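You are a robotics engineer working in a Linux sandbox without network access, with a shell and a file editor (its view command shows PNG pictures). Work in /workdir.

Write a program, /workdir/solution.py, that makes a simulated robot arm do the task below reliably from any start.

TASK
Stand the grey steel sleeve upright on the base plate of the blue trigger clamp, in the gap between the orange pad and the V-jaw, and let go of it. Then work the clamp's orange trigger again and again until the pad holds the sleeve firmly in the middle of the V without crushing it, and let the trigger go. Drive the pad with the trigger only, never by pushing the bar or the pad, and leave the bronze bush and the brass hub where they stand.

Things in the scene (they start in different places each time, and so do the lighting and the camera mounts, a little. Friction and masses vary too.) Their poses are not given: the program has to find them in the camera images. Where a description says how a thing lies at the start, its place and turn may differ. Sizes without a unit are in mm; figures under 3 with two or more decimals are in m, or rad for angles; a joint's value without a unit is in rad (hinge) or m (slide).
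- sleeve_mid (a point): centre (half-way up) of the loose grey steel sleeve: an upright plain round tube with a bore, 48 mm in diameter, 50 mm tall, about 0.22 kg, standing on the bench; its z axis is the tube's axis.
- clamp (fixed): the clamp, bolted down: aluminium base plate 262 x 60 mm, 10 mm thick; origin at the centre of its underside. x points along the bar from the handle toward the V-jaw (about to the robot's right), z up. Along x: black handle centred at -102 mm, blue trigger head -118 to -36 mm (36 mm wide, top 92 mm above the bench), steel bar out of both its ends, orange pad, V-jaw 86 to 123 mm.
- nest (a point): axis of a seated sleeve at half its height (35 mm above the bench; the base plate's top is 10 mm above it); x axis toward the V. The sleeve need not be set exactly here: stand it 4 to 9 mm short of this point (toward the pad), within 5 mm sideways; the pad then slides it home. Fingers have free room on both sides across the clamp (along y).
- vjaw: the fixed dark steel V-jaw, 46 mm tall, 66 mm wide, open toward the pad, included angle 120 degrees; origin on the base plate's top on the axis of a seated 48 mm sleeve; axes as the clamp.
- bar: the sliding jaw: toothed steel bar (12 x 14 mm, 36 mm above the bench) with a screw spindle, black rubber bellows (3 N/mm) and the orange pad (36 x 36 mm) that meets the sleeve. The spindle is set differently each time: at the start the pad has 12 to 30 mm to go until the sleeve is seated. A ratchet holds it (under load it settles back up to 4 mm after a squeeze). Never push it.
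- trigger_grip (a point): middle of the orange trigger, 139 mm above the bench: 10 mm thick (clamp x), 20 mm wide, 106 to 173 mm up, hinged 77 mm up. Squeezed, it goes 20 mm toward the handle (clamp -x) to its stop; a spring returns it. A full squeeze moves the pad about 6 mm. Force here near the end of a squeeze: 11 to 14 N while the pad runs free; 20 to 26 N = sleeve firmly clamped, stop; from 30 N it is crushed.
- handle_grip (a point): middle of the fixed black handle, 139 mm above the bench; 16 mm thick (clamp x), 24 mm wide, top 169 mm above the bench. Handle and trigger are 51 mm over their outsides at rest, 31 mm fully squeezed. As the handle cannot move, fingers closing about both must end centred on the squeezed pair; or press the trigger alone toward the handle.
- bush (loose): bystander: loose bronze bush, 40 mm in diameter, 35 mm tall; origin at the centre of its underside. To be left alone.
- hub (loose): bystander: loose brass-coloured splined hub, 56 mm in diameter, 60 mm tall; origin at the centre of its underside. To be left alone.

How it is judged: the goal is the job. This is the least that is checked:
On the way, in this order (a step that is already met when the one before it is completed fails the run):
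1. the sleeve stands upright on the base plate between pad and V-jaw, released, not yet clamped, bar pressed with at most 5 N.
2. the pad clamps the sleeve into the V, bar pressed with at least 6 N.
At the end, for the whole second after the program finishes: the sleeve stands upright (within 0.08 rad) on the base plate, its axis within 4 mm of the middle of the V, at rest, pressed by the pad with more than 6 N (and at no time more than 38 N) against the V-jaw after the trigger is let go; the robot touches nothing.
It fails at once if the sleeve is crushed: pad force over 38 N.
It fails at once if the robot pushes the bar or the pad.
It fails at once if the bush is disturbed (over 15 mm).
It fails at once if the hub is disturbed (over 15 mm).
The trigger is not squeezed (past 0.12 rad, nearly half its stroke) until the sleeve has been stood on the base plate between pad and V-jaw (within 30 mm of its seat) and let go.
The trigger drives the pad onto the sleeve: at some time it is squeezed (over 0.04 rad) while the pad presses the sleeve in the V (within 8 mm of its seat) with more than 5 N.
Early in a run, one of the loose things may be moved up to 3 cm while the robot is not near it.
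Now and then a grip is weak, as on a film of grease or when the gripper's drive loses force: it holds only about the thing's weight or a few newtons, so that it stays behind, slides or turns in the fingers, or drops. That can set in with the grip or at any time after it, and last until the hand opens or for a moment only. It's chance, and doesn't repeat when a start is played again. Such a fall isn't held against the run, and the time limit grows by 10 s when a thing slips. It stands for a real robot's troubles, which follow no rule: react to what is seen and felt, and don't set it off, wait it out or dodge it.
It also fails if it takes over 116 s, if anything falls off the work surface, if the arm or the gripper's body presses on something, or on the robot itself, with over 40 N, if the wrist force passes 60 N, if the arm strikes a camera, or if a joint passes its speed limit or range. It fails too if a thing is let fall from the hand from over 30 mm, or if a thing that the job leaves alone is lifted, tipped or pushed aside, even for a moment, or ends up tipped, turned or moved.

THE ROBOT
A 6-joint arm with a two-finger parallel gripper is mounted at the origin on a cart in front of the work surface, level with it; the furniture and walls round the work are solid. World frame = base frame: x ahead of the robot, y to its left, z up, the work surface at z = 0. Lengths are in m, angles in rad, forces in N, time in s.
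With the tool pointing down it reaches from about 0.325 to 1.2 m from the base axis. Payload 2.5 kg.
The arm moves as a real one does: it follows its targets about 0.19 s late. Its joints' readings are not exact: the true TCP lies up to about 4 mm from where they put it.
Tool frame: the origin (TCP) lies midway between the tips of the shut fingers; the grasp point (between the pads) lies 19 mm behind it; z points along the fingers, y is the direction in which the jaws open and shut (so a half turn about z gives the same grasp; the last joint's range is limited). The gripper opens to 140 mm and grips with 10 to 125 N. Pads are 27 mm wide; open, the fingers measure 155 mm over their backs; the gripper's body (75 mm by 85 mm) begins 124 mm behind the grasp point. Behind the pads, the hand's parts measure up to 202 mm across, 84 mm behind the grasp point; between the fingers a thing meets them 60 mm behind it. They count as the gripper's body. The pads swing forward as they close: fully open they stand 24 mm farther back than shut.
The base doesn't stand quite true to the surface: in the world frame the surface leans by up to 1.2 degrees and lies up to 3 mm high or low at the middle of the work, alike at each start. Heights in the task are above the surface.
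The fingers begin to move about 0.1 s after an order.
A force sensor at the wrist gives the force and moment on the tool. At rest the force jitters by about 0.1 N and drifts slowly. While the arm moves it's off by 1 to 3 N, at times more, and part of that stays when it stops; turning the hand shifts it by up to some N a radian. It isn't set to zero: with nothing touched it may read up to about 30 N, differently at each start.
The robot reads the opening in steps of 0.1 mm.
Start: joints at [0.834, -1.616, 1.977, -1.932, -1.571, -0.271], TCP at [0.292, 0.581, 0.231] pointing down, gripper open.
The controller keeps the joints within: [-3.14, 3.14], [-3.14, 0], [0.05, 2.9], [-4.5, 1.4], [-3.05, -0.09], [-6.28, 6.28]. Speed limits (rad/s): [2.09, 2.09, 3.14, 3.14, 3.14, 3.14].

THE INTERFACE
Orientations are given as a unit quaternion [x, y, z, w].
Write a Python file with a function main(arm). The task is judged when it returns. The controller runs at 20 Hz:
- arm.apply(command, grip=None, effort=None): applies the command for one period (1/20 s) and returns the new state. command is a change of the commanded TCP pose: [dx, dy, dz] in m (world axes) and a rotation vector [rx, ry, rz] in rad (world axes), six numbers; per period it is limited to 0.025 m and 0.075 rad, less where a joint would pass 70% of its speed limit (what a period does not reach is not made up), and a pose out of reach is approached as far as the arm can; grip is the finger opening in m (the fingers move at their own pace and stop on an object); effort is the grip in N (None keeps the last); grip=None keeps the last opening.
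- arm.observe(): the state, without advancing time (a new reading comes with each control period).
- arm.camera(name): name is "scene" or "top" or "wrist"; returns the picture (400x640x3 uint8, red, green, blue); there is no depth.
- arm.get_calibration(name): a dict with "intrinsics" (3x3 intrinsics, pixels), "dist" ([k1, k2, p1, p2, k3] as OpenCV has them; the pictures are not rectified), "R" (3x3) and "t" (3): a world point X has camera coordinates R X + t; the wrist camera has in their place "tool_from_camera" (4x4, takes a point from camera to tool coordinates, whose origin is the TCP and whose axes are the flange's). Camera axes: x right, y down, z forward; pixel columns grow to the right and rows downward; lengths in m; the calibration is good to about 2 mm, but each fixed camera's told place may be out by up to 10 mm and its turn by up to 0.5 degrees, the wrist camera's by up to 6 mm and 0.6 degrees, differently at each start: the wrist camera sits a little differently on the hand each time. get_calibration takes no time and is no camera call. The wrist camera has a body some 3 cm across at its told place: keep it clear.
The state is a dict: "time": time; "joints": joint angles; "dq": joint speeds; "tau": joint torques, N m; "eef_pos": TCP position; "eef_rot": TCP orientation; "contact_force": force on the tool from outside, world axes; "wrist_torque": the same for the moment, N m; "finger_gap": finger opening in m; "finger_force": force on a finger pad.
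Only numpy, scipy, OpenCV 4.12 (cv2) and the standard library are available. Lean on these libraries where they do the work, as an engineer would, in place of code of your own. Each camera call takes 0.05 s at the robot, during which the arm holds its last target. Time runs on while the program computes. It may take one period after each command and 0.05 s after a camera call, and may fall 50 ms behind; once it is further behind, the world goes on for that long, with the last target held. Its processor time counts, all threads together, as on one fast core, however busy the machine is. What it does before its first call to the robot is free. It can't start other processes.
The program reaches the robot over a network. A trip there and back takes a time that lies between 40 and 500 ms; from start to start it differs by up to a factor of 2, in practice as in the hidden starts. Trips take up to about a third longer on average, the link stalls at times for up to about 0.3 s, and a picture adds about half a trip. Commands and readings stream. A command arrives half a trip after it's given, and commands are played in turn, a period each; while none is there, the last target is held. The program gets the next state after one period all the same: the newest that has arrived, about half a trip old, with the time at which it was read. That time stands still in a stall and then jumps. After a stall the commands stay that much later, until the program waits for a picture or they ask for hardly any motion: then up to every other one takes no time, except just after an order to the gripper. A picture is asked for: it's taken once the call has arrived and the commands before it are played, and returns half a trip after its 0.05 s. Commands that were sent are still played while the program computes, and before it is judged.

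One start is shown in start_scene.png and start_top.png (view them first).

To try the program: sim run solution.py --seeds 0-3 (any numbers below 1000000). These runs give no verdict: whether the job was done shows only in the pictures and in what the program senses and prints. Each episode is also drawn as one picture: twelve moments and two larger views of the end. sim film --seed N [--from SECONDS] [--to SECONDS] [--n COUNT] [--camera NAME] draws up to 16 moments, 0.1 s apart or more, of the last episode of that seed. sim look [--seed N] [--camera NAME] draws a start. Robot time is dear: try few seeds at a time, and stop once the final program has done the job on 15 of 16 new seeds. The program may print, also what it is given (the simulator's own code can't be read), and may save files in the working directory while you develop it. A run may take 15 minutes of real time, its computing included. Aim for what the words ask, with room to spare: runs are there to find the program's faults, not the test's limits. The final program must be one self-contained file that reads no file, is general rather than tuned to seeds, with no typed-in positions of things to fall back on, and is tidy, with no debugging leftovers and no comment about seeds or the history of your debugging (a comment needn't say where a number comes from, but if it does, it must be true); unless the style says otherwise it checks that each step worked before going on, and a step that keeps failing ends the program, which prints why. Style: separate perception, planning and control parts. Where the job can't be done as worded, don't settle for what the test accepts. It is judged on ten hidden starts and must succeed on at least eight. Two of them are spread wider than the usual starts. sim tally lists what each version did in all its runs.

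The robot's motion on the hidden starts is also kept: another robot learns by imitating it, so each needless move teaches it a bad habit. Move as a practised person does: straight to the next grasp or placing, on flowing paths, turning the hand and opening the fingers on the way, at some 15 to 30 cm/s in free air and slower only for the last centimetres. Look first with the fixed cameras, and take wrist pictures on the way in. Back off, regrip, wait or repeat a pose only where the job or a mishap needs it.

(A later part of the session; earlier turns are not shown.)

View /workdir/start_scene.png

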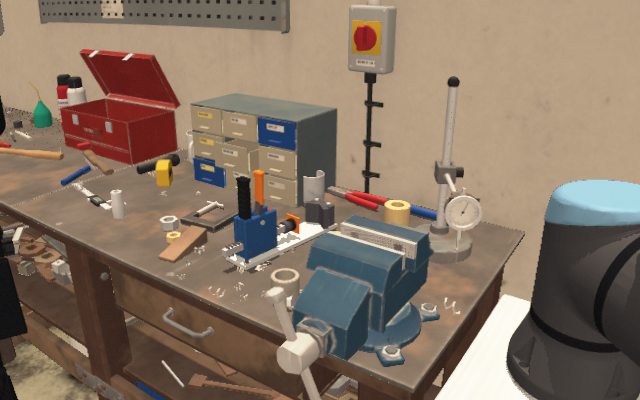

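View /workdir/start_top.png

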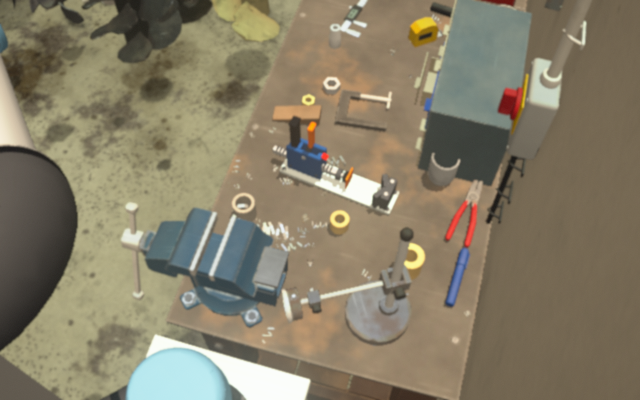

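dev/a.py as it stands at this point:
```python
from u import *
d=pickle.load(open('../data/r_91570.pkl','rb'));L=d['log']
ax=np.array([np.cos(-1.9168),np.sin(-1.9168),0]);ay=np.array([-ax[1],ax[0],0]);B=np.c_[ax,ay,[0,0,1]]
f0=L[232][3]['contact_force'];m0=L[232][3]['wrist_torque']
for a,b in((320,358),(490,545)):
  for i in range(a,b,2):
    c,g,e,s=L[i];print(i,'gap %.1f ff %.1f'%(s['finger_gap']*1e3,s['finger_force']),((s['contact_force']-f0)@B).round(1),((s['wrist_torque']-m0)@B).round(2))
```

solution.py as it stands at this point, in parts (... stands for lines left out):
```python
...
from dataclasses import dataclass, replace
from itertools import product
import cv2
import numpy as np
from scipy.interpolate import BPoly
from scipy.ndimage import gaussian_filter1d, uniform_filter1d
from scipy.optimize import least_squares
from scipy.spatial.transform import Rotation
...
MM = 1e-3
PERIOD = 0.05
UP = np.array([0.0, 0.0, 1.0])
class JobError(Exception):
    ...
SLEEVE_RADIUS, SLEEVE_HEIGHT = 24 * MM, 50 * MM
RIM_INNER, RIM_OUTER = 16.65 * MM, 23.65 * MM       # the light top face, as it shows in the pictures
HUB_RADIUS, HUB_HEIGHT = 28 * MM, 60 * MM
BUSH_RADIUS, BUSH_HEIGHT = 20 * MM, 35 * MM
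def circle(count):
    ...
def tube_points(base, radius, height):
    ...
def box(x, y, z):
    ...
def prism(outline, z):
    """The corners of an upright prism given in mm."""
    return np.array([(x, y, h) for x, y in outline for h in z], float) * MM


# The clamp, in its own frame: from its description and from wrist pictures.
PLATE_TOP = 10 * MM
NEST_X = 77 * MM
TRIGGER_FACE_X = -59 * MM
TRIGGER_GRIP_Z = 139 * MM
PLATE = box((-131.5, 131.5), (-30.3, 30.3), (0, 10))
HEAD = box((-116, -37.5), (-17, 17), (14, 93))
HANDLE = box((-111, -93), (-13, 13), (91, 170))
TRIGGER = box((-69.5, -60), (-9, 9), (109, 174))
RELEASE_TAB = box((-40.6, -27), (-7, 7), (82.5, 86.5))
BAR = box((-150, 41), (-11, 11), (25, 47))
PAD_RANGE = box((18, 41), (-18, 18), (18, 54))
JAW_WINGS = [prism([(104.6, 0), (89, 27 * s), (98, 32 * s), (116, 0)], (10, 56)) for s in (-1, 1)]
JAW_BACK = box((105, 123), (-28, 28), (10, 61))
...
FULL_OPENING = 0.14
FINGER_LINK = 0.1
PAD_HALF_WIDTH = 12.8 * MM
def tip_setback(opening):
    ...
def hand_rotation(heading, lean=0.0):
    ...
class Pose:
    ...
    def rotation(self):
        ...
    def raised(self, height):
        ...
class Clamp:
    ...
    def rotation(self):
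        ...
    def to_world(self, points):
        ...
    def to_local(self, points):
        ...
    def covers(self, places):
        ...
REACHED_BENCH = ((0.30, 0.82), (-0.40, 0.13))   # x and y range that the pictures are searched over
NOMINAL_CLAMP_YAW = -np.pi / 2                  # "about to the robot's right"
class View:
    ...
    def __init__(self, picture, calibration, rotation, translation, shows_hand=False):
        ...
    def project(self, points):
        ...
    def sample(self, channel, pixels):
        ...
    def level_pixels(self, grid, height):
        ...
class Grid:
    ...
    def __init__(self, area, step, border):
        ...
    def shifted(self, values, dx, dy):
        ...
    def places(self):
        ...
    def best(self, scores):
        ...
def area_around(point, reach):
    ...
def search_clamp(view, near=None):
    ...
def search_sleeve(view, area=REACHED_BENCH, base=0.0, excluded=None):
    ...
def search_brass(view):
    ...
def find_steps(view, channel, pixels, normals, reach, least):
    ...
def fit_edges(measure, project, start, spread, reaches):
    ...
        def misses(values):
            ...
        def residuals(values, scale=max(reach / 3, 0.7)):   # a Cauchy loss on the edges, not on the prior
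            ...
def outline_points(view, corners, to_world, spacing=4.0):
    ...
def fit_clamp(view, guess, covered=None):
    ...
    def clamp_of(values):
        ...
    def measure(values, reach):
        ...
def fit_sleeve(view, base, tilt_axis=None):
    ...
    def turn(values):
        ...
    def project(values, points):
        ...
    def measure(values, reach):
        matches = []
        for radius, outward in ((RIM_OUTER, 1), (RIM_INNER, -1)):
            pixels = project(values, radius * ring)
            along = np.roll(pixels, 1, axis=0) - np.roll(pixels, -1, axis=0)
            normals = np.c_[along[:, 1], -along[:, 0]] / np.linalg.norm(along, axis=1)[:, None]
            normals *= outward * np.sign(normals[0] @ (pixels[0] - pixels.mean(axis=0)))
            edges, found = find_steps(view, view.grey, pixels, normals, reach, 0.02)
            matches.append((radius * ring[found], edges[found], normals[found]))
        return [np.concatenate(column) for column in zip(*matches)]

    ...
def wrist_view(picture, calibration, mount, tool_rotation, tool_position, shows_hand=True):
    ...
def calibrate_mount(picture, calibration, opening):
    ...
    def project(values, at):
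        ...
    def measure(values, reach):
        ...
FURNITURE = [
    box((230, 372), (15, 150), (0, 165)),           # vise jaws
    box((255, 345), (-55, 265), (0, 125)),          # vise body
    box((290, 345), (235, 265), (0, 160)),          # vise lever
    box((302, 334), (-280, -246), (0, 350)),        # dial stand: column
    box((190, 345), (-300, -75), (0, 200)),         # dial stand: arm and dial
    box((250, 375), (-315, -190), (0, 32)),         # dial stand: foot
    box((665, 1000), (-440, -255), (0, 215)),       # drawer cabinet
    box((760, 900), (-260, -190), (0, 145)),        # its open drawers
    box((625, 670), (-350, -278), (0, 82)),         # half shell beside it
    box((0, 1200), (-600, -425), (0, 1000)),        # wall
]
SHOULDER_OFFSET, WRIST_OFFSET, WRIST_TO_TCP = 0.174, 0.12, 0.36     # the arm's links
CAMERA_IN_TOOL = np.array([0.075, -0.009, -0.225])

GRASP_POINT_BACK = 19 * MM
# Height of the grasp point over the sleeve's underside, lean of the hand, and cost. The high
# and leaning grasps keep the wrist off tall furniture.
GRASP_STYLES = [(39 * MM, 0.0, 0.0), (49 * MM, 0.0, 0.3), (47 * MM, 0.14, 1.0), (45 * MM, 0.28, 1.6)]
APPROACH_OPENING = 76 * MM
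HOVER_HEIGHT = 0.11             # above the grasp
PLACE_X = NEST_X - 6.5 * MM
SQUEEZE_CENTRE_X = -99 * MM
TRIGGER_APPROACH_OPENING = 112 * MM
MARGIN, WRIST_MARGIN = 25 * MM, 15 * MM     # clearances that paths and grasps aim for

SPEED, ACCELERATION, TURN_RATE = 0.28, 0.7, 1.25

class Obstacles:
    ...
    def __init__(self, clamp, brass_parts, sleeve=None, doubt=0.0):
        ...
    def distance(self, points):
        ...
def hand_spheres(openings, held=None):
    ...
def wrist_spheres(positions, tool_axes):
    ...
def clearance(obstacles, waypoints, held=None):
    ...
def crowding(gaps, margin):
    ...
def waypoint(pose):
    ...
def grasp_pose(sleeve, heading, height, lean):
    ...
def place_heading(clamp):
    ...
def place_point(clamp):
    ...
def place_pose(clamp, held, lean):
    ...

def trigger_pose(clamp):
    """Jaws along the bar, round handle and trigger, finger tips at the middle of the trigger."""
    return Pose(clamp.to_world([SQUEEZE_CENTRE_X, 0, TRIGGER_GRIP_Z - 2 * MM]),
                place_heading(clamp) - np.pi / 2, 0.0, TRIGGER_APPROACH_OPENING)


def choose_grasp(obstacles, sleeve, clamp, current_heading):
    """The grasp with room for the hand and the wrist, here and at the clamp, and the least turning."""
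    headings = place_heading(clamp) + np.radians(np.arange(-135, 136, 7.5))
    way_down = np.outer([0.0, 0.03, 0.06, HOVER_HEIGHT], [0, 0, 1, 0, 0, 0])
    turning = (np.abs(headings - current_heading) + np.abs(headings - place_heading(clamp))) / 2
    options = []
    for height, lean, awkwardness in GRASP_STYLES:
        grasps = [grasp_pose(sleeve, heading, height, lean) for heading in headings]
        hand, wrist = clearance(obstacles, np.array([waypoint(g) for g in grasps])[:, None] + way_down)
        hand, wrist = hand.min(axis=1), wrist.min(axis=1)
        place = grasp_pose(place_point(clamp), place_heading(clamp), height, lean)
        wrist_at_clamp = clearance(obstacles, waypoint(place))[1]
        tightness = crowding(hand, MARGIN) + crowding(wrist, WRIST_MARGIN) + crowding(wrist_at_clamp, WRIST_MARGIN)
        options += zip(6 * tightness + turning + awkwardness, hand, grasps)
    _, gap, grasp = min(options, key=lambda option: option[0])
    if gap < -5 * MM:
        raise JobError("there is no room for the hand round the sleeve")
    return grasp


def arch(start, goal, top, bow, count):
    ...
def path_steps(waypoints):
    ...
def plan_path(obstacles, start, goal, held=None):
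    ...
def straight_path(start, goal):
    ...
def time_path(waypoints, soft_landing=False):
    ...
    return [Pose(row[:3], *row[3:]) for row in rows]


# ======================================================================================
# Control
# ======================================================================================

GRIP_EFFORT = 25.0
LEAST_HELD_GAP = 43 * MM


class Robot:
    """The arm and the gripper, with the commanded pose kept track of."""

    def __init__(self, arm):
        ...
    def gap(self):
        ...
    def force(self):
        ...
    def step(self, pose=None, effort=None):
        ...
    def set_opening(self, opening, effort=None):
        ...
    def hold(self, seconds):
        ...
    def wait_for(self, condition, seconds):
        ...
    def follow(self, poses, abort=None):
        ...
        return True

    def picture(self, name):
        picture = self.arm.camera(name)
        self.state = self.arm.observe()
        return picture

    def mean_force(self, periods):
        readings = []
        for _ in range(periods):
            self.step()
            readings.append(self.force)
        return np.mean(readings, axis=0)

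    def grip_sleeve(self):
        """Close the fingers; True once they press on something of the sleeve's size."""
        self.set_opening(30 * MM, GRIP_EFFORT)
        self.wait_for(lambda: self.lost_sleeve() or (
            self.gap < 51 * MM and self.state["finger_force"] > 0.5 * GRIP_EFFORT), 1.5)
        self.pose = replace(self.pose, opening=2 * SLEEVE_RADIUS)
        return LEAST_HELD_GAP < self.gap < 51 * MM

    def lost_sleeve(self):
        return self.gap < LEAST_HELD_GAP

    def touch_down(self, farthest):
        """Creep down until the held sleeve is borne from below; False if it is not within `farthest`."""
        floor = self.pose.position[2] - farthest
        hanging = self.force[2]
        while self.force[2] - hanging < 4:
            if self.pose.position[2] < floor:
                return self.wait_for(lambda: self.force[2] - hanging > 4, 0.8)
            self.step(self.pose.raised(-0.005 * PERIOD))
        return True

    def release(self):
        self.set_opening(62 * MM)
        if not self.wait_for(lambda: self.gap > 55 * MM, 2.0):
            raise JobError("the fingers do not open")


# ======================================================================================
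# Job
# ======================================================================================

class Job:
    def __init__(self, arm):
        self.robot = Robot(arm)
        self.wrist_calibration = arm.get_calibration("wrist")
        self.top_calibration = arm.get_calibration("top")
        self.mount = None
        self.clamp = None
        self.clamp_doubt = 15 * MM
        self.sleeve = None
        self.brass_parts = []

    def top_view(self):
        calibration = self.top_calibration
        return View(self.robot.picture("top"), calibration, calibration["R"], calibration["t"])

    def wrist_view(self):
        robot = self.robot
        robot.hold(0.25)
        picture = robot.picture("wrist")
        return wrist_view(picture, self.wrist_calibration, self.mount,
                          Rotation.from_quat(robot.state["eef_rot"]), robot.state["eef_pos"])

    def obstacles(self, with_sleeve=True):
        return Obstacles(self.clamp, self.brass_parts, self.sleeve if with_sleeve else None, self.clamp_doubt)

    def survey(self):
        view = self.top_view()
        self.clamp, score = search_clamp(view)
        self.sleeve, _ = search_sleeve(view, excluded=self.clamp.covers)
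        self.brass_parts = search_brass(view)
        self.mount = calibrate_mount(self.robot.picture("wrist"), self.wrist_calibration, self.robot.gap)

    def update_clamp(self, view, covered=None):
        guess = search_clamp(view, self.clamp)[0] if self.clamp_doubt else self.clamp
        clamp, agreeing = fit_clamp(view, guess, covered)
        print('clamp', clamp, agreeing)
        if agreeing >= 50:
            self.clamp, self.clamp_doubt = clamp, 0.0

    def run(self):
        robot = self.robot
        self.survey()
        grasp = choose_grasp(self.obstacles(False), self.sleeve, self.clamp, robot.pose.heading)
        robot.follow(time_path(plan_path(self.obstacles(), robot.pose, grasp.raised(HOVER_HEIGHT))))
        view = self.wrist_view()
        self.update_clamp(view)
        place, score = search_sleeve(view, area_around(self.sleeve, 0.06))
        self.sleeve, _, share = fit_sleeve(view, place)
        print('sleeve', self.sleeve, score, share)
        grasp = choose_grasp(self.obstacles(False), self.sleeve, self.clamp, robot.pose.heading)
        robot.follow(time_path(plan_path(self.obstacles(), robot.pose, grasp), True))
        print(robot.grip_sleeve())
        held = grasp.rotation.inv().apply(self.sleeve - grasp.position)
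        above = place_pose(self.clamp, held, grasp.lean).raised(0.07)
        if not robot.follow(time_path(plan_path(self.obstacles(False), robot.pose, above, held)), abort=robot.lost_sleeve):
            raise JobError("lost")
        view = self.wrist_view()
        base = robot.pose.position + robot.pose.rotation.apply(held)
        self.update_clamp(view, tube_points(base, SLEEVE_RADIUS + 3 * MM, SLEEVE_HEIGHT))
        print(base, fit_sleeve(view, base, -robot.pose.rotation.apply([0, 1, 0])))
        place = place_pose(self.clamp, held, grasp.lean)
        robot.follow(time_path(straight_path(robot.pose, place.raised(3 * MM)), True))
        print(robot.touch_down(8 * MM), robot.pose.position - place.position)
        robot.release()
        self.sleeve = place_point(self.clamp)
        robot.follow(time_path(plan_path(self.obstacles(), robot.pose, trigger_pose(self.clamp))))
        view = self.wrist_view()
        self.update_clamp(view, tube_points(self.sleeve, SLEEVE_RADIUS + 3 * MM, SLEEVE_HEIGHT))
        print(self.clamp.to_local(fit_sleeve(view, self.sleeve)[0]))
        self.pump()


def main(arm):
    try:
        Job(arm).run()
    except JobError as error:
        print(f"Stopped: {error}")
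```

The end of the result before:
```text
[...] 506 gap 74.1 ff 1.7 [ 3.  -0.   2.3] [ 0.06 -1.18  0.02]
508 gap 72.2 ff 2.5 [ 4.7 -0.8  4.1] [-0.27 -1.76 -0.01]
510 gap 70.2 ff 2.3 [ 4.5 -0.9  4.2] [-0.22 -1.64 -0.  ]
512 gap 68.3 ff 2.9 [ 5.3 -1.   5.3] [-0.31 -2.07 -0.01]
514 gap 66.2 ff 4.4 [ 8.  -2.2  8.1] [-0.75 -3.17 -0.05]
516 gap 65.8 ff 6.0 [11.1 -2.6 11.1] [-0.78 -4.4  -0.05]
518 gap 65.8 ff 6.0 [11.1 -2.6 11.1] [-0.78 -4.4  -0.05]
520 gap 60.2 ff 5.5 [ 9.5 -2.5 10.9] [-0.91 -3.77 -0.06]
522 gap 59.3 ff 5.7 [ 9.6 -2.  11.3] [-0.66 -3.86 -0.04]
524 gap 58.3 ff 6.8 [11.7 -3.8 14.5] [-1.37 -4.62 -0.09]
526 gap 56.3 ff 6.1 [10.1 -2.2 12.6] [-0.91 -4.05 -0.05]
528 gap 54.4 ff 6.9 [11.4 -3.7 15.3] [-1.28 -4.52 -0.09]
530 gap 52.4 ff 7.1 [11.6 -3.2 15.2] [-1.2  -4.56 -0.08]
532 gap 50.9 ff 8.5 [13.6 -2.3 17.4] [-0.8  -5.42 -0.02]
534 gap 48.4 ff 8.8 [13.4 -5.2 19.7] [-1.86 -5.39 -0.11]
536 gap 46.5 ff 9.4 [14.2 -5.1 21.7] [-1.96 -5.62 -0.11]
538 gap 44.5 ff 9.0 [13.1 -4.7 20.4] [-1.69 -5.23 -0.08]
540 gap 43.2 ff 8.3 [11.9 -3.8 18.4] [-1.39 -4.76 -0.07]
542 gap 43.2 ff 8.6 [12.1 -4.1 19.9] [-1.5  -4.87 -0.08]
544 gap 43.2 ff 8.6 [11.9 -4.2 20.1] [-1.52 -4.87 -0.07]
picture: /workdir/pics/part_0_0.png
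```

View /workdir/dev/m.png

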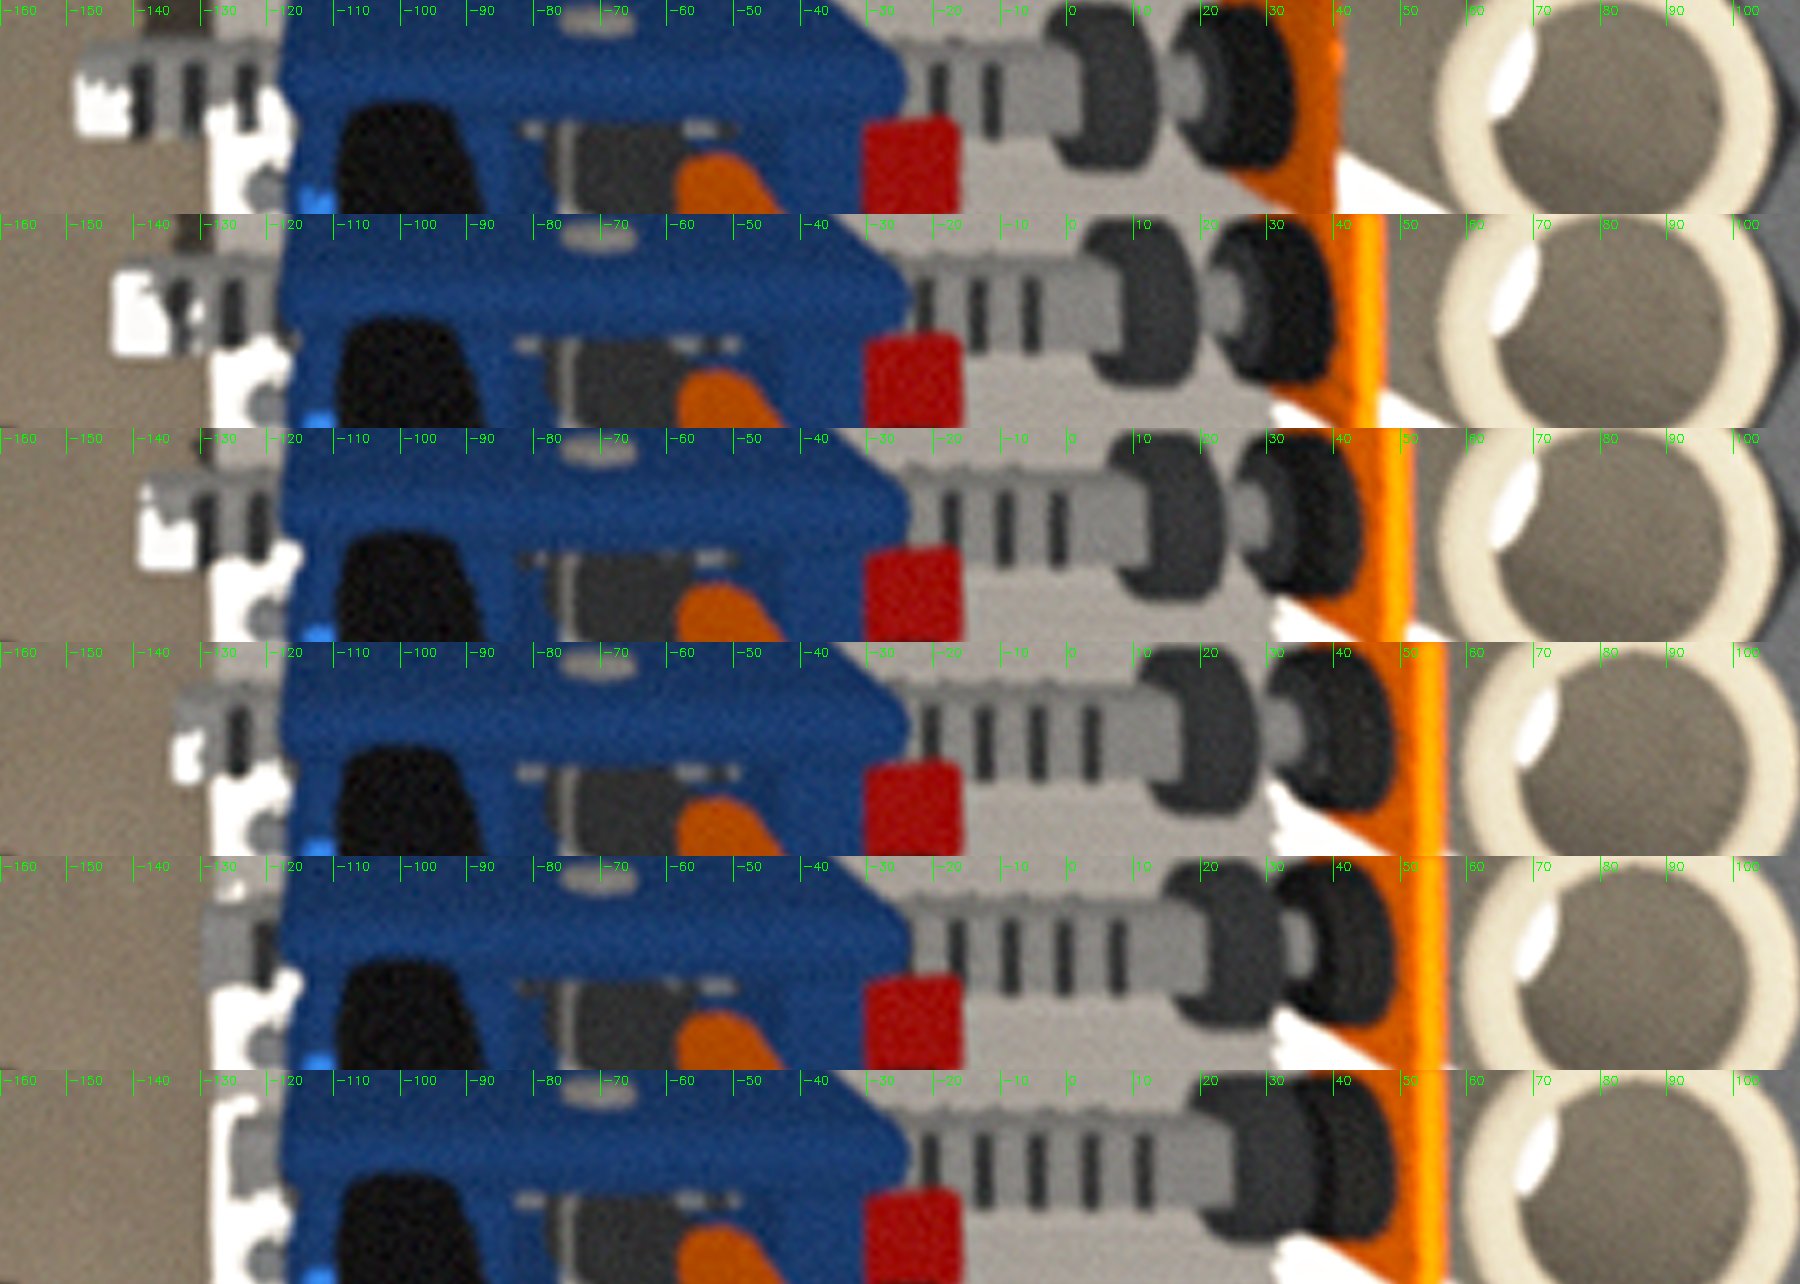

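```bash
cd /workdir/dev; python3 - <<'E'
s=open('../solution.py').read()
def rep(a,b):
    global s
    assert a in s,a
    s=s.replace(a,b)
rep('NEST_X = 77 * MM','NEST_X = 74 * MM')
rep('TRIGGER_GRIP_Z = 139 * MM','TRIGGER_GRIP_Z = 139 * MM\nHINGE_X, HINGE_Z = -76 * MM, 77 * MM')
rep('find_steps(view, view.grey, pixels, normals, reach, 0.02)','find_steps(view, view.grey, pixels, normals, reach, 0.013)')
rep('GRIP_EFFORT = 25.0\nLEAST_HELD_GAP = 43 * MM','GRIP_EFFORT, SQUEEZE_EFFORT = 20.0, 14.0\nHELD_GAPS = (43 * MM, 51 * MM)\nTOUCH_FORCE = 4.0')
a=s.index('    def mean_force');
s=s[:a]+'''    def grip_sleeve(self):
        """Close the fingers; True once they stop on something of the sleeve's size."""
        self.set_opening(30 * MM, GRIP_EFFORT)
        self.wait_for(lambda: self.lost_sleeve() or (
            self.gap < HELD_GAPS[1] and self.state["finger_force"] > GRIP_EFFORT / 2), 1.5)
        self.pose = replace(self.pose, opening=2 * SLEEVE_RADIUS)
        return HELD_GAPS[0] < self.gap < HELD_GAPS[1]

    def lost_sleeve(self):
        return self.gap < HELD_GAPS[0]

    def set_down(self, poses):
        """Follow the poses down, then creep on until the sleeve is borne from below. False if it is lost."""
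        hanging = self.force[2]

        def ended():
            return self.force[2] - hanging > TOUCH_FORCE or self.lost_sleeve()

        creep = [poses[-1].raised(-depth) for depth in np.arange(0, 10 * MM, 4 * MM * PERIOD)]
        if self.follow(poses + creep, abort=ended) and not self.wait_for(ended, 1.0):
            raise JobError("the sleeve does not meet the base plate")
        return not self.lost_sleeve()

    def open_to(self, opening):
        self.set_opening(opening)
        if not self.wait_for(lambda: self.gap > opening - 8 * MM, 2.0):
            raise JobError("the fingers do not open")

    def squeeze(self, released, pressed):
        """Close from one opening to the other, feel the force once the fingers are still, and open again.

        Returns the gap that was reached and the wrist force there.
        """
        seen = []
        for opening in np.linspace(released, pressed, 11):
            self.set_opening(opening, SQUEEZE_EFFORT)
            seen.append(self.state)
        patience = self.state["time"] + 1.5
        while True:
            self.step()
            seen.append(self.state)
            now = self.state["time"]
            last = [state for state in seen if state["time"] > now - 0.17]
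            gaps = [state["finger_gap"] for state in last]
            still = now - last[0]["time"] > 0.08 and np.ptp(gaps) < 0.3 * MM
            began = max(state["finger_gap"] for state in seen) > self.gap + 5 * MM
            if (began and still and self.gap < pressed + 1.5 * MM) or now > patience:
                break
        self.set_opening(released)
        return np.mean(gaps), np.mean([state["contact_force"] for state in last], axis=0)


# ======================================================================================
# Job
# ======================================================================================

ATTEMPTS = 4
MOST_SQUEEZES = 16
STROKE_ANGLE, FEELING_ANGLE = 0.27, 0.15    # the first takes the ratchet on by one tooth, the second by none
PAD_PER_TRIGGER = 3.4                       # rise of the pad's force for 1 N at the trigger
FIRM_PAD_FORCE = 17.5                       # at the end of a squeeze; each squeeze adds 12 N


class Job:
    """The steps of the task, and what is known about the scene."""

    def __init__(self, arm):
        self.robot = Robot(arm)
        self.wrist_calibration = arm.get_calibration("wrist")
        self.top_calibration = arm.get_calibration("top")
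        self.mount = None
        self.clamp = None
        self.clamp_doubt = 15 * MM      # until the wrist camera has seen the clamp
        self.sleeve = None              # centre of its underside, while it stands at a known place
        self.brass_parts = []

    def run(self):
        self.survey()
        for _ in range(ATTEMPTS):
            if self.pick_sleeve() and self.place_sleeve() and self.reach_trigger():
                break
            print("The sleeve is not in place yet; trying again.")
        else:
            raise JobError(f"the sleeve is not in the clamp after {ATTEMPTS} attempts")
        self.pump_trigger()
        self.leave()

    # Looking ---------------------------------------------------------------------------

    def survey(self):
        """Find everything roughly from above, and calibrate the wrist camera on the open fingers."""
        robot, top = self.robot, self.top_calibration
        for _ in range(ATTEMPTS):
            view = View(robot.picture("top"), top, top["R"], top["t"])
            self.clamp, score = search_clamp(view)
            self.mount = calibrate_mount(robot.picture("wrist"), self.wrist_calibration, robot.gap)
            if score > 0.35 and self.mount is not None:
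                break
        else:
            raise JobError("the finger tips are not made out" if self.mount is None else "the clamp is not found")
        sleeve, score = search_sleeve(view, excluded=self.clamp.covers)
        self.sleeve = sleeve if score > 0.45 else None
        self.brass_parts = search_brass(view)

    def look(self, sleeve=None):
        """Take a wrist picture and refine the clamp's pose in it; a `sleeve` may hide part of the clamp."""
        robot = self.robot
        robot.hold(0.25)
        picture = robot.picture("wrist")
        view = wrist_view(picture, self.wrist_calibration, self.mount,
                          Rotation.from_quat(robot.state["eef_rot"]), robot.state["eef_pos"])
        guess, score = search_clamp(view, self.clamp) if self.clamp_doubt else (self.clamp, 1.0)
        covered = None if sleeve is None else tube_points(sleeve, SLEEVE_RADIUS + 3 * MM, SLEEVE_HEIGHT)
        clamp, agreeing = fit_clamp(view, guess, covered)
        if score > 0.4 and agreeing >= 60:
            self.clamp, self.clamp_doubt = clamp, 0.0
        return view

    def find_sleeve(self, view):
        """Update the sleeve's place from a wrist view: near where it was, or else anywhere."""
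        gap = place_point(self.clamp)
        searches = [(REACHED_BENCH, 0.0, self.clamp.covers, 0.55), (area_around(gap, 0.025), gap[2], None, 0.55)]
        if self.sleeve is not None:
            on_plate = self.clamp.covers(self.sleeve[:2])
            searches.insert(0, (area_around(self.sleeve, 0.06), self.sleeve[2],
                                None if on_plate else self.clamp.covers, 0.45))
        self.sleeve = None
        for area, base, excluded, least in searches:
            place, score = search_sleeve(view, area, base, excluded)
            if score > least:
                place, _, share = fit_sleeve(view, place)
                if share > 0.35:
                    self.sleeve = place
                    return

    def find_brass(self, view):
        seen = [part for part in search_brass(view) if not self.clamp.covers(part[:2])]
        unseen = [part for part in self.brass_parts if all(np.linalg.norm(part - new) > 0.05 for new in seen)]
        self.brass_parts = seen + unseen

    # Moving ----------------------------------------------------------------------------

    def move(self, goal, held=None, soft_landing=False):
        """Go to a pose round the obstacles. False if a held sleeve is lost on the way."""
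        robot = self.robot
        obstacles = Obstacles(self.clamp, self.brass_parts, self.sleeve, self.clamp_doubt)
        poses = time_path(plan_path(obstacles, robot.pose, goal, held), soft_landing)
        return robot.follow(poses, abort=None if held is None else robot.lost_sleeve)

    def grasp(self):
        obstacles = Obstacles(self.clamp, self.brass_parts, doubt=self.clamp_doubt / 3)
        return choose_grasp(obstacles, self.sleeve, self.clamp, self.robot.pose.heading)

    def pick_sleeve(self):
        """Come in over the sleeve, look at it from close by, and grasp it."""
        robot = self.robot
        for _ in range(ATTEMPTS):
            if self.sleeve is None:
                self.move(overview_pose(self.clamp))
            else:
                self.move(self.grasp().raised(HOVER_HEIGHT))
            view = self.look()
            self.find_sleeve(view)
            self.find_brass(view)
            if self.sleeve is not None and np.linalg.norm((self.sleeve - robot.pose.position)[:2]) < 0.08:
                break
        else:
            raise JobError("no upright sleeve is to be seen")
        self.move(self.grasp(), soft_landing=True)
        if robot.grip_sleeve():
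            return True
        robot.open_to(APPROACH_OPENING)
        return False

    def place_sleeve(self):
        """Carry the sleeve over the gap, line it up by one picture, stand it on the plate and let go."""
        robot = self.robot
        picked_at, self.sleeve = self.sleeve, None
        held = robot.pose.rotation.inv().apply(picked_at - robot.pose.position)
        held[1] = 0.0       # the jaws have centred it
        if self.move(place_pose(self.clamp, held, robot.pose.lean).raised(CARRY_HEIGHT), held):
            hand = robot.pose
            expected = hand.position + hand.rotation.apply(held)
            view = self.look(expected)
            seen, _, share = fit_sleeve(view, expected, hand.rotation.apply([0, 1, 0]))
            print('DBG held', (seen - expected) * 1e3, _, share)
            if self.clamp_doubt:
                raise JobError("the clamp is not made out from close by")
            down = straight_path(hand, place_pose(self.clamp, held, hand.lean).raised(5 * MM))
            if not robot.lost_sleeve() and robot.set_down(time_path(down, soft_landing=True)):
                robot.open_to(RELEASE_OPENING)
                self.sleeve = place_point(self.clamp)
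                return True
        print("The sleeve slipped from the fingers.")
        self.sleeve = picked_at
        robot.open_to(APPROACH_OPENING)
        self.find_sleeve(self.look())
        return False

    def reach_trigger(self):
        """Put the open fingers round handle and trigger. True if the sleeve is seen standing in the gap."""
        self.move(trigger_pose(self.clamp))
        self.find_sleeve(self.look(self.sleeve))
        return self.sleeve_within(ahead=20 * MM, aside=6 * MM)

    def sleeve_within(self, ahead, aside):
        """Whether the sleeve stands on the plate within these distances of its seat."""
        if self.sleeve is None:
            return False
        x, y, z = self.clamp.to_local(self.sleeve)
        print('DBG sleeve', np.array([x, y, z]) * 1e3)
        return abs(x - NEST_X) < ahead and abs(y) < aside and abs(z - PLATE_TOP) < 6 * MM

    def pump_trigger(self):
        """Squeeze again and again, until the force at the end of a squeeze tells that the sleeve is held."""
        robot = self.robot
        lever = TriggerLever(self.clamp, robot.pose.position)
        unloaded = robot.force
        released = lever.opening(0.0) + 8 * MM
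        robot.set_opening(released)
        free_force, angle = np.inf, STROKE_ANGLE
        for _ in range(MOST_SQUEEZES):
            robot.hold(0.25)
            gap, force = robot.squeeze(released, lever.opening(angle))
            force = lever.grip_force(gap, force - unloaded)
            print('DBG squeeze', angle, gap, force, free_force)
            complete = gap < lever.opening(angle) + 1.5 * MM
            if complete and angle == STROKE_ANGLE:
                free_force = min(free_force, force)
            pad_force = PAD_PER_TRIGGER * (force - free_force * angle / STROKE_ANGLE)
            if pad_force > FIRM_PAD_FORCE:
                return
            # After a squeeze that gave way the ratchet may have moved on unfelt: feel before the next.
            angle = STROKE_ANGLE if complete or np.isinf(free_force) else FEELING_ANGLE
        raise JobError(f"the pad does not press the sleeve after {MOST_SQUEEZES} squeezes")

    def leave(self):
        """Lift the hand off the trigger and check the result."""
        robot = self.robot
        robot.hold(0.15)
        clear = replace(robot.pose.raised(0.06), opening=TRIGGER_APPROACH_OPENING)
        robot.follow(time_path(straight_path(robot.pose, clear)))
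        self.find_sleeve(self.look(self.sleeve))
        if not self.sleeve_within(ahead=4 * MM, aside=4 * MM):
            raise JobError("the pad presses, but the sleeve is not seen in the middle of the V")
        print("The sleeve is clamped.")


def main(arm):
    try:
        Job(arm).run()
    except JobError as error:
        print(f"Stopped: {error}")
'''
rep('def choose_grasp','''def overview_pose(clamp):
    """High over the near side of the clamp, from where the wrist camera sees the whole work area."""
    return Pose(clamp.to_world([0, -0.07, 0.26]), place_heading(clamp) - np.pi / 2, 0.0, FULL_OPENING)


class TriggerLever:
    """The trigger as a lever that one finger tip turns, with the hand at rest at `position`."""

    def __init__(self, clamp, position):
        self.clamp = clamp
        self.centre, _, self.height = clamp.to_local(position)

    def opening(self, angle):
        """The opening at which the finger tip has turned the trigger by `angle`."""
        face = HINGE_X + (TRIGGER_FACE_X - HINGE_X) / np.cos(angle) - (self.height - HINGE_Z) * np.tan(angle)
        return 2 * (face - self.centre)

    def grip_force(self, gap, force):
        """The force at the middle of the trigger that has the same moment as the finger tip's."""
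        along, _, upward = self.clamp.rotation.inv().apply(force)
        tip_x, tip_z = self.centre + gap / 2, self.height + tip_setback(gap)
        print('DBG f', along, upward, tip_x, tip_z)
        return (along * (tip_z - HINGE_Z) - upward * (tip_x - HINGE_X)) / (TRIGGER_GRIP_Z - HINGE_Z)


def choose_grasp''')
rep('APPROACH_OPENING = 76 * MM\n','APPROACH_OPENING, RELEASE_OPENING = 76 * MM, 62 * MM\n')
rep('PLACE_X = NEST_X','CARRY_HEIGHT = 0.07             # above the placing\nPLACE_X = NEST_X')
open('../solution.py','w').write(s)
E
cat > exp2.py <<'E'

_sq=Robot.squeeze
def _sq2(self,a,b):
    r=_sq(self,a,b);self.hold(.5);self.picture('wrist');return r
Robot.squeeze=_sq2
_fc=fit_clamp
def fit_clamp(*a):
    r=_fc(*a);print('DBG clamp',r[0].to_world([NEST_X,0,.01]),np.degrees([r[0].yaw,*r[0].tilt]),r[1]);return r
_lv=Job.leave
def _lv2(self):
    _lv(self);r=self.robot
    r.follow(time_path(straight_path(r.pose,Pose(np.array([.47,-.14,.36]),np.pi*.9,0,.14))));r.hold(.5);r.picture('wrist')
    r.follow(time_path(straight_path(r.pose,Pose(np.array([.47,-.26,.36]),np.pi*.9,0,.14))));r.hold(.5);r.picture('wrist')
Job.leave=_lv2
E
cat ../solution.py exp2.py rec.py > run.py; cd ..; sim run dev/run.py --seeds 1-3
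```

```text
seed 1: ran (47.64 s, 0.25 s of it while the program computed)
  peaks (forces smoothed over 0.04 s; joint_speed as a share of its limit): {'wrist_N': 30.37, 'joint_speed': 0.41}
  printed:
    DBG clamp [ 0.6309 -0.0847  0.0061] [-59.6745  -0.1547  -0.1766] 214
    DBG clamp [ 0.6313 -0.0835  0.0041] [-59.484   -0.2574   0.1584] 160
    DBG held [ 0.0655 -0.4758  0.2605] -0.009604816871456815 0.8229166666666666
    DBG clamp [ 0.6311 -0.0847  0.0043] [-59.7666   0.001    0.1373] 135
    DBG sleeve [67.5546  2.8982 15.9063]
    DBG f 5.332778651191126 8.099945198772629 -0.07462859210093506 0.13850534643094642
    DBG squeeze 0.27 0.051782 5.111065637959281 inf
    DBG f 4.979143512239101 7.98152026495354 -0.07464559210093505 0.13850153400852214
    DBG squeeze 0.27 0.051748 4.76475370899815 5.111065637959281
    DBG f 4.956442522908179 7.525984642112871 -0.07466259210093505 0.13849772469665272
    DBG squeeze 0.27 0.051714 4.753945587741722 4.76475370899815
    DBG f 4.967434516699912 8.053547367515737 -0.07464559210093505 0.13850153400852214
    DBG squeeze 0.27 0.051748 4.751565398288214 4.753945587741722
    DBG f 5.3634372853133225 8.393123114234662 -0.07464559210093505 0.13850153400852214
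    DBG squeeze 0.27 0.051748 5.136966263895626 4.751565398288214
    DBG f 5.246570368694392 8.358027117948758 -0.07464559210093505 0.13850153400852214
    DBG squeeze 0.27 0.051748 5.021805613051834 4.751565398288214
    DBG f 5.427676198200868 8.493598030093528 -0.07466259210093505 0.13849772469665272
    DBG squeeze 0.27 0.051714 5.200489217461324 4.751565398288214
    DBG f 5.251489378593587 8.282668902221802 -0.07462859210093506 0.13850534643094642
    DBG squeeze 0.27 0.051782 5.026383160499798 4.751565398288214
    DBG f 5.373506106782522 8.7464646829429 -0.07462859210093506 0.13850534643094642
    DBG squeeze 0.27 0.051782 5.137167482119109 4.751565398288214
    DBG f 4.977558300510235 8.057505649917067 -0.07467959210093505 0.1384939184949739
    DBG squeeze 0.27 0.05168 4.765328553687842 4.751565398288214
    DBG f 5.880261963571301 9.262459698306543 -0.07462859210093506 0.13850534643094642
    DBG squeeze 0.27 0.051782 5.628466754502287 4.751565398288214
    DBG f 8.407590476413771 11.649176908819964 -0.07461159210093506 0.1385091619642902
    DBG squeeze 0.27 0.051816 8.080161856537867 4.751565398288214
    DBG f 9.301187934693022 14.370360112607296 -0.07461159210093506 0.1385091619642902
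    DBG squeeze 0.27 0.051816 8.905747639396502 4.751565398288214
    DBG f 11.175085474507386 16.45118290127856 -0.07457759210093506 0.13851680236519642
    DBG squeeze 0.27 0.051884 10.710568258737217 4.751565398288214
    DBG clamp [ 0.6308 -0.0843  0.0049] [-59.7733   0.1689   0.0193] 120
    DBG sleeve [74.2549  1.706  16.4257]
    Stopped: the pad presses, but the sleeve is not seen in the middle of the V
    rec 74451
seed 2: ran (28.22 s, 0.28 s of it while the program computed)
  peaks (forces smoothed over 0.04 s; joint_speed as a share of its limit): {'wrist_N': 26.99, 'joint_speed': 0.42}
  printed:
    DBG clamp [ 0.64   -0.0871  0.0081] [-86.9429  -0.8392   0.4191] 167
    DBG clamp [ 0.6407 -0.0877  0.0063] [-86.5498  -0.8736   0.6682] 164
    DBG held [-0.7021  0.3191 -0.7783] -0.006365001740763073 0.7916666666666666
    DBG clamp [ 0.6392 -0.0873  0.0056] [-86.9169  -0.3189   0.6111] 122
    DBG sleeve [67.3332  4.6473 15.5991]
    DBG f 3.695039529380038 5.240243902111166 -0.0746676215489772 0.13831444672213664
    DBG squeeze 0.27 0.05009333333333333 3.541569617856203 inf
    DBG f 3.6357291911198284 5.054308916645396 -0.07469028821564386 0.13830956958945204
    DBG squeeze 0.27 0.050048 3.488472643571878 3.541569617856203
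    DBG f 3.9087554395282442 5.182077974130298 -0.07467328821564387 0.13831322692345852
    DBG squeeze 0.27 0.050082 3.7545691183285004 3.488472643571878
    DBG f 4.0105017369354465 5.4643716377035085 -0.07467328821564387 0.13831322692345852
    DBG squeeze 0.27 0.050082 3.849147690771046 3.488472643571878
    DBG f 4.975332688138193 7.613334775324417 -0.07463928821564386 0.138320550871176
    DBG squeeze 0.27 0.05015 4.753719142854365 3.488472643571878
    DBG f 9.049278445825772 13.291969464322888 -0.07462228821564386 0.13832421748558232
    DBG squeeze 0.27 0.050184 8.655280911792135 3.488472643571878
    DBG clamp [ 0.6394 -0.0873  0.0035] [-86.8204   0.0229   0.5311] 106
    DBG sleeve [72.8611  1.4069 18.9905]
    Stopped: the pad presses, but the sleeve is not seen in the middle of the V
    rec 81302
seed 3: ran (42.28 s, 0.18 s of it while the program computed)
  peaks (forces smoothed over 0.04 s; joint_speed as a share of its limit): {'wrist_N': 28.53, 'joint_speed': 0.43}
  printed:
    DBG clamp [ 0.5067 -0.1235  0.01  ] [-110.    0.    0.] 0
    DBG clamp [ 0.5542 -0.1071  0.0062] [-102.4919   -0.1906    0.2984] 149
    DBG held [ 0.1134  0.6878 -0.3528] 0.013302498880057849 0.53125
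    DBG clamp [ 0.5548 -0.107   0.007 ] [-102.7899    0.3027    0.3792] 131
    DBG sleeve [66.049   2.1979 13.2019]
    DBG f 4.274234073333432 5.1551930717423655 -0.07422790386603118 0.13702014044852023
    DBG squeeze 0.27 0.05134 3.9903972851455762 inf
    DBG f 3.0980404730029987 4.2712401223800605 -0.07426190386603118 0.13701259952732184
    DBG squeeze 0.27 0.051272 2.878994133577458 3.9903972851455762
    DBG f 4.668220919693479 5.170614189183582 -0.07426190386603117 0.13701259952732187
    DBG squeeze 0.27 0.051272000000000005 4.373629806873653 2.878994133577458
    DBG f 3.4342008275016465 4.28378304476287 -0.07426190386603118 0.13701259952732184
    DBG squeeze 0.27 0.051272 3.20402729368371 2.878994133577458
    DBG f 3.4242086824678815 3.9500594636919817 -0.07426190386603118 0.13701259952732184
    DBG squeeze 0.27 0.051272 3.203710988324731 2.878994133577458
    DBG f 3.5359979660018888 4.4064563134557035 -0.07426190386603118 0.13701259952732184
    DBG squeeze 0.27 0.051272 3.299122341615743 2.878994133577458
    DBG f 6.1526756216942236 7.654351590146706 -0.07426190386603118 0.13701259952732184
    DBG squeeze 0.27 0.051272 5.740871922570633 2.878994133577458
    DBG f 8.062837962912365 11.007232827467119 -0.07419390386603117 0.137027693794547
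    DBG squeeze 0.27 0.051408 7.485700769312407 2.878994133577458
    DBG f 10.13605261774802 13.678237996043272 -0.07419390386603117 0.137027693794547
    DBG squeeze 0.27 0.051408 9.41515564611992 2.878994133577458
    DBG clamp [ 0.555  -0.1065  0.0077] [-102.7062    0.4621    0.4792] 116
    DBG sleeve [74.1196  0.4774 13.2415]
    The sleeve is clamped.
    rec 82839
seed 1 drawn, picture: /workdir/pics/film_7_1.png
seed 2 drawn, picture: /workdir/pics/film_7_2.png
seed 3 drawn, picture: /workdir/pics/film_7_3.png
3 run
```

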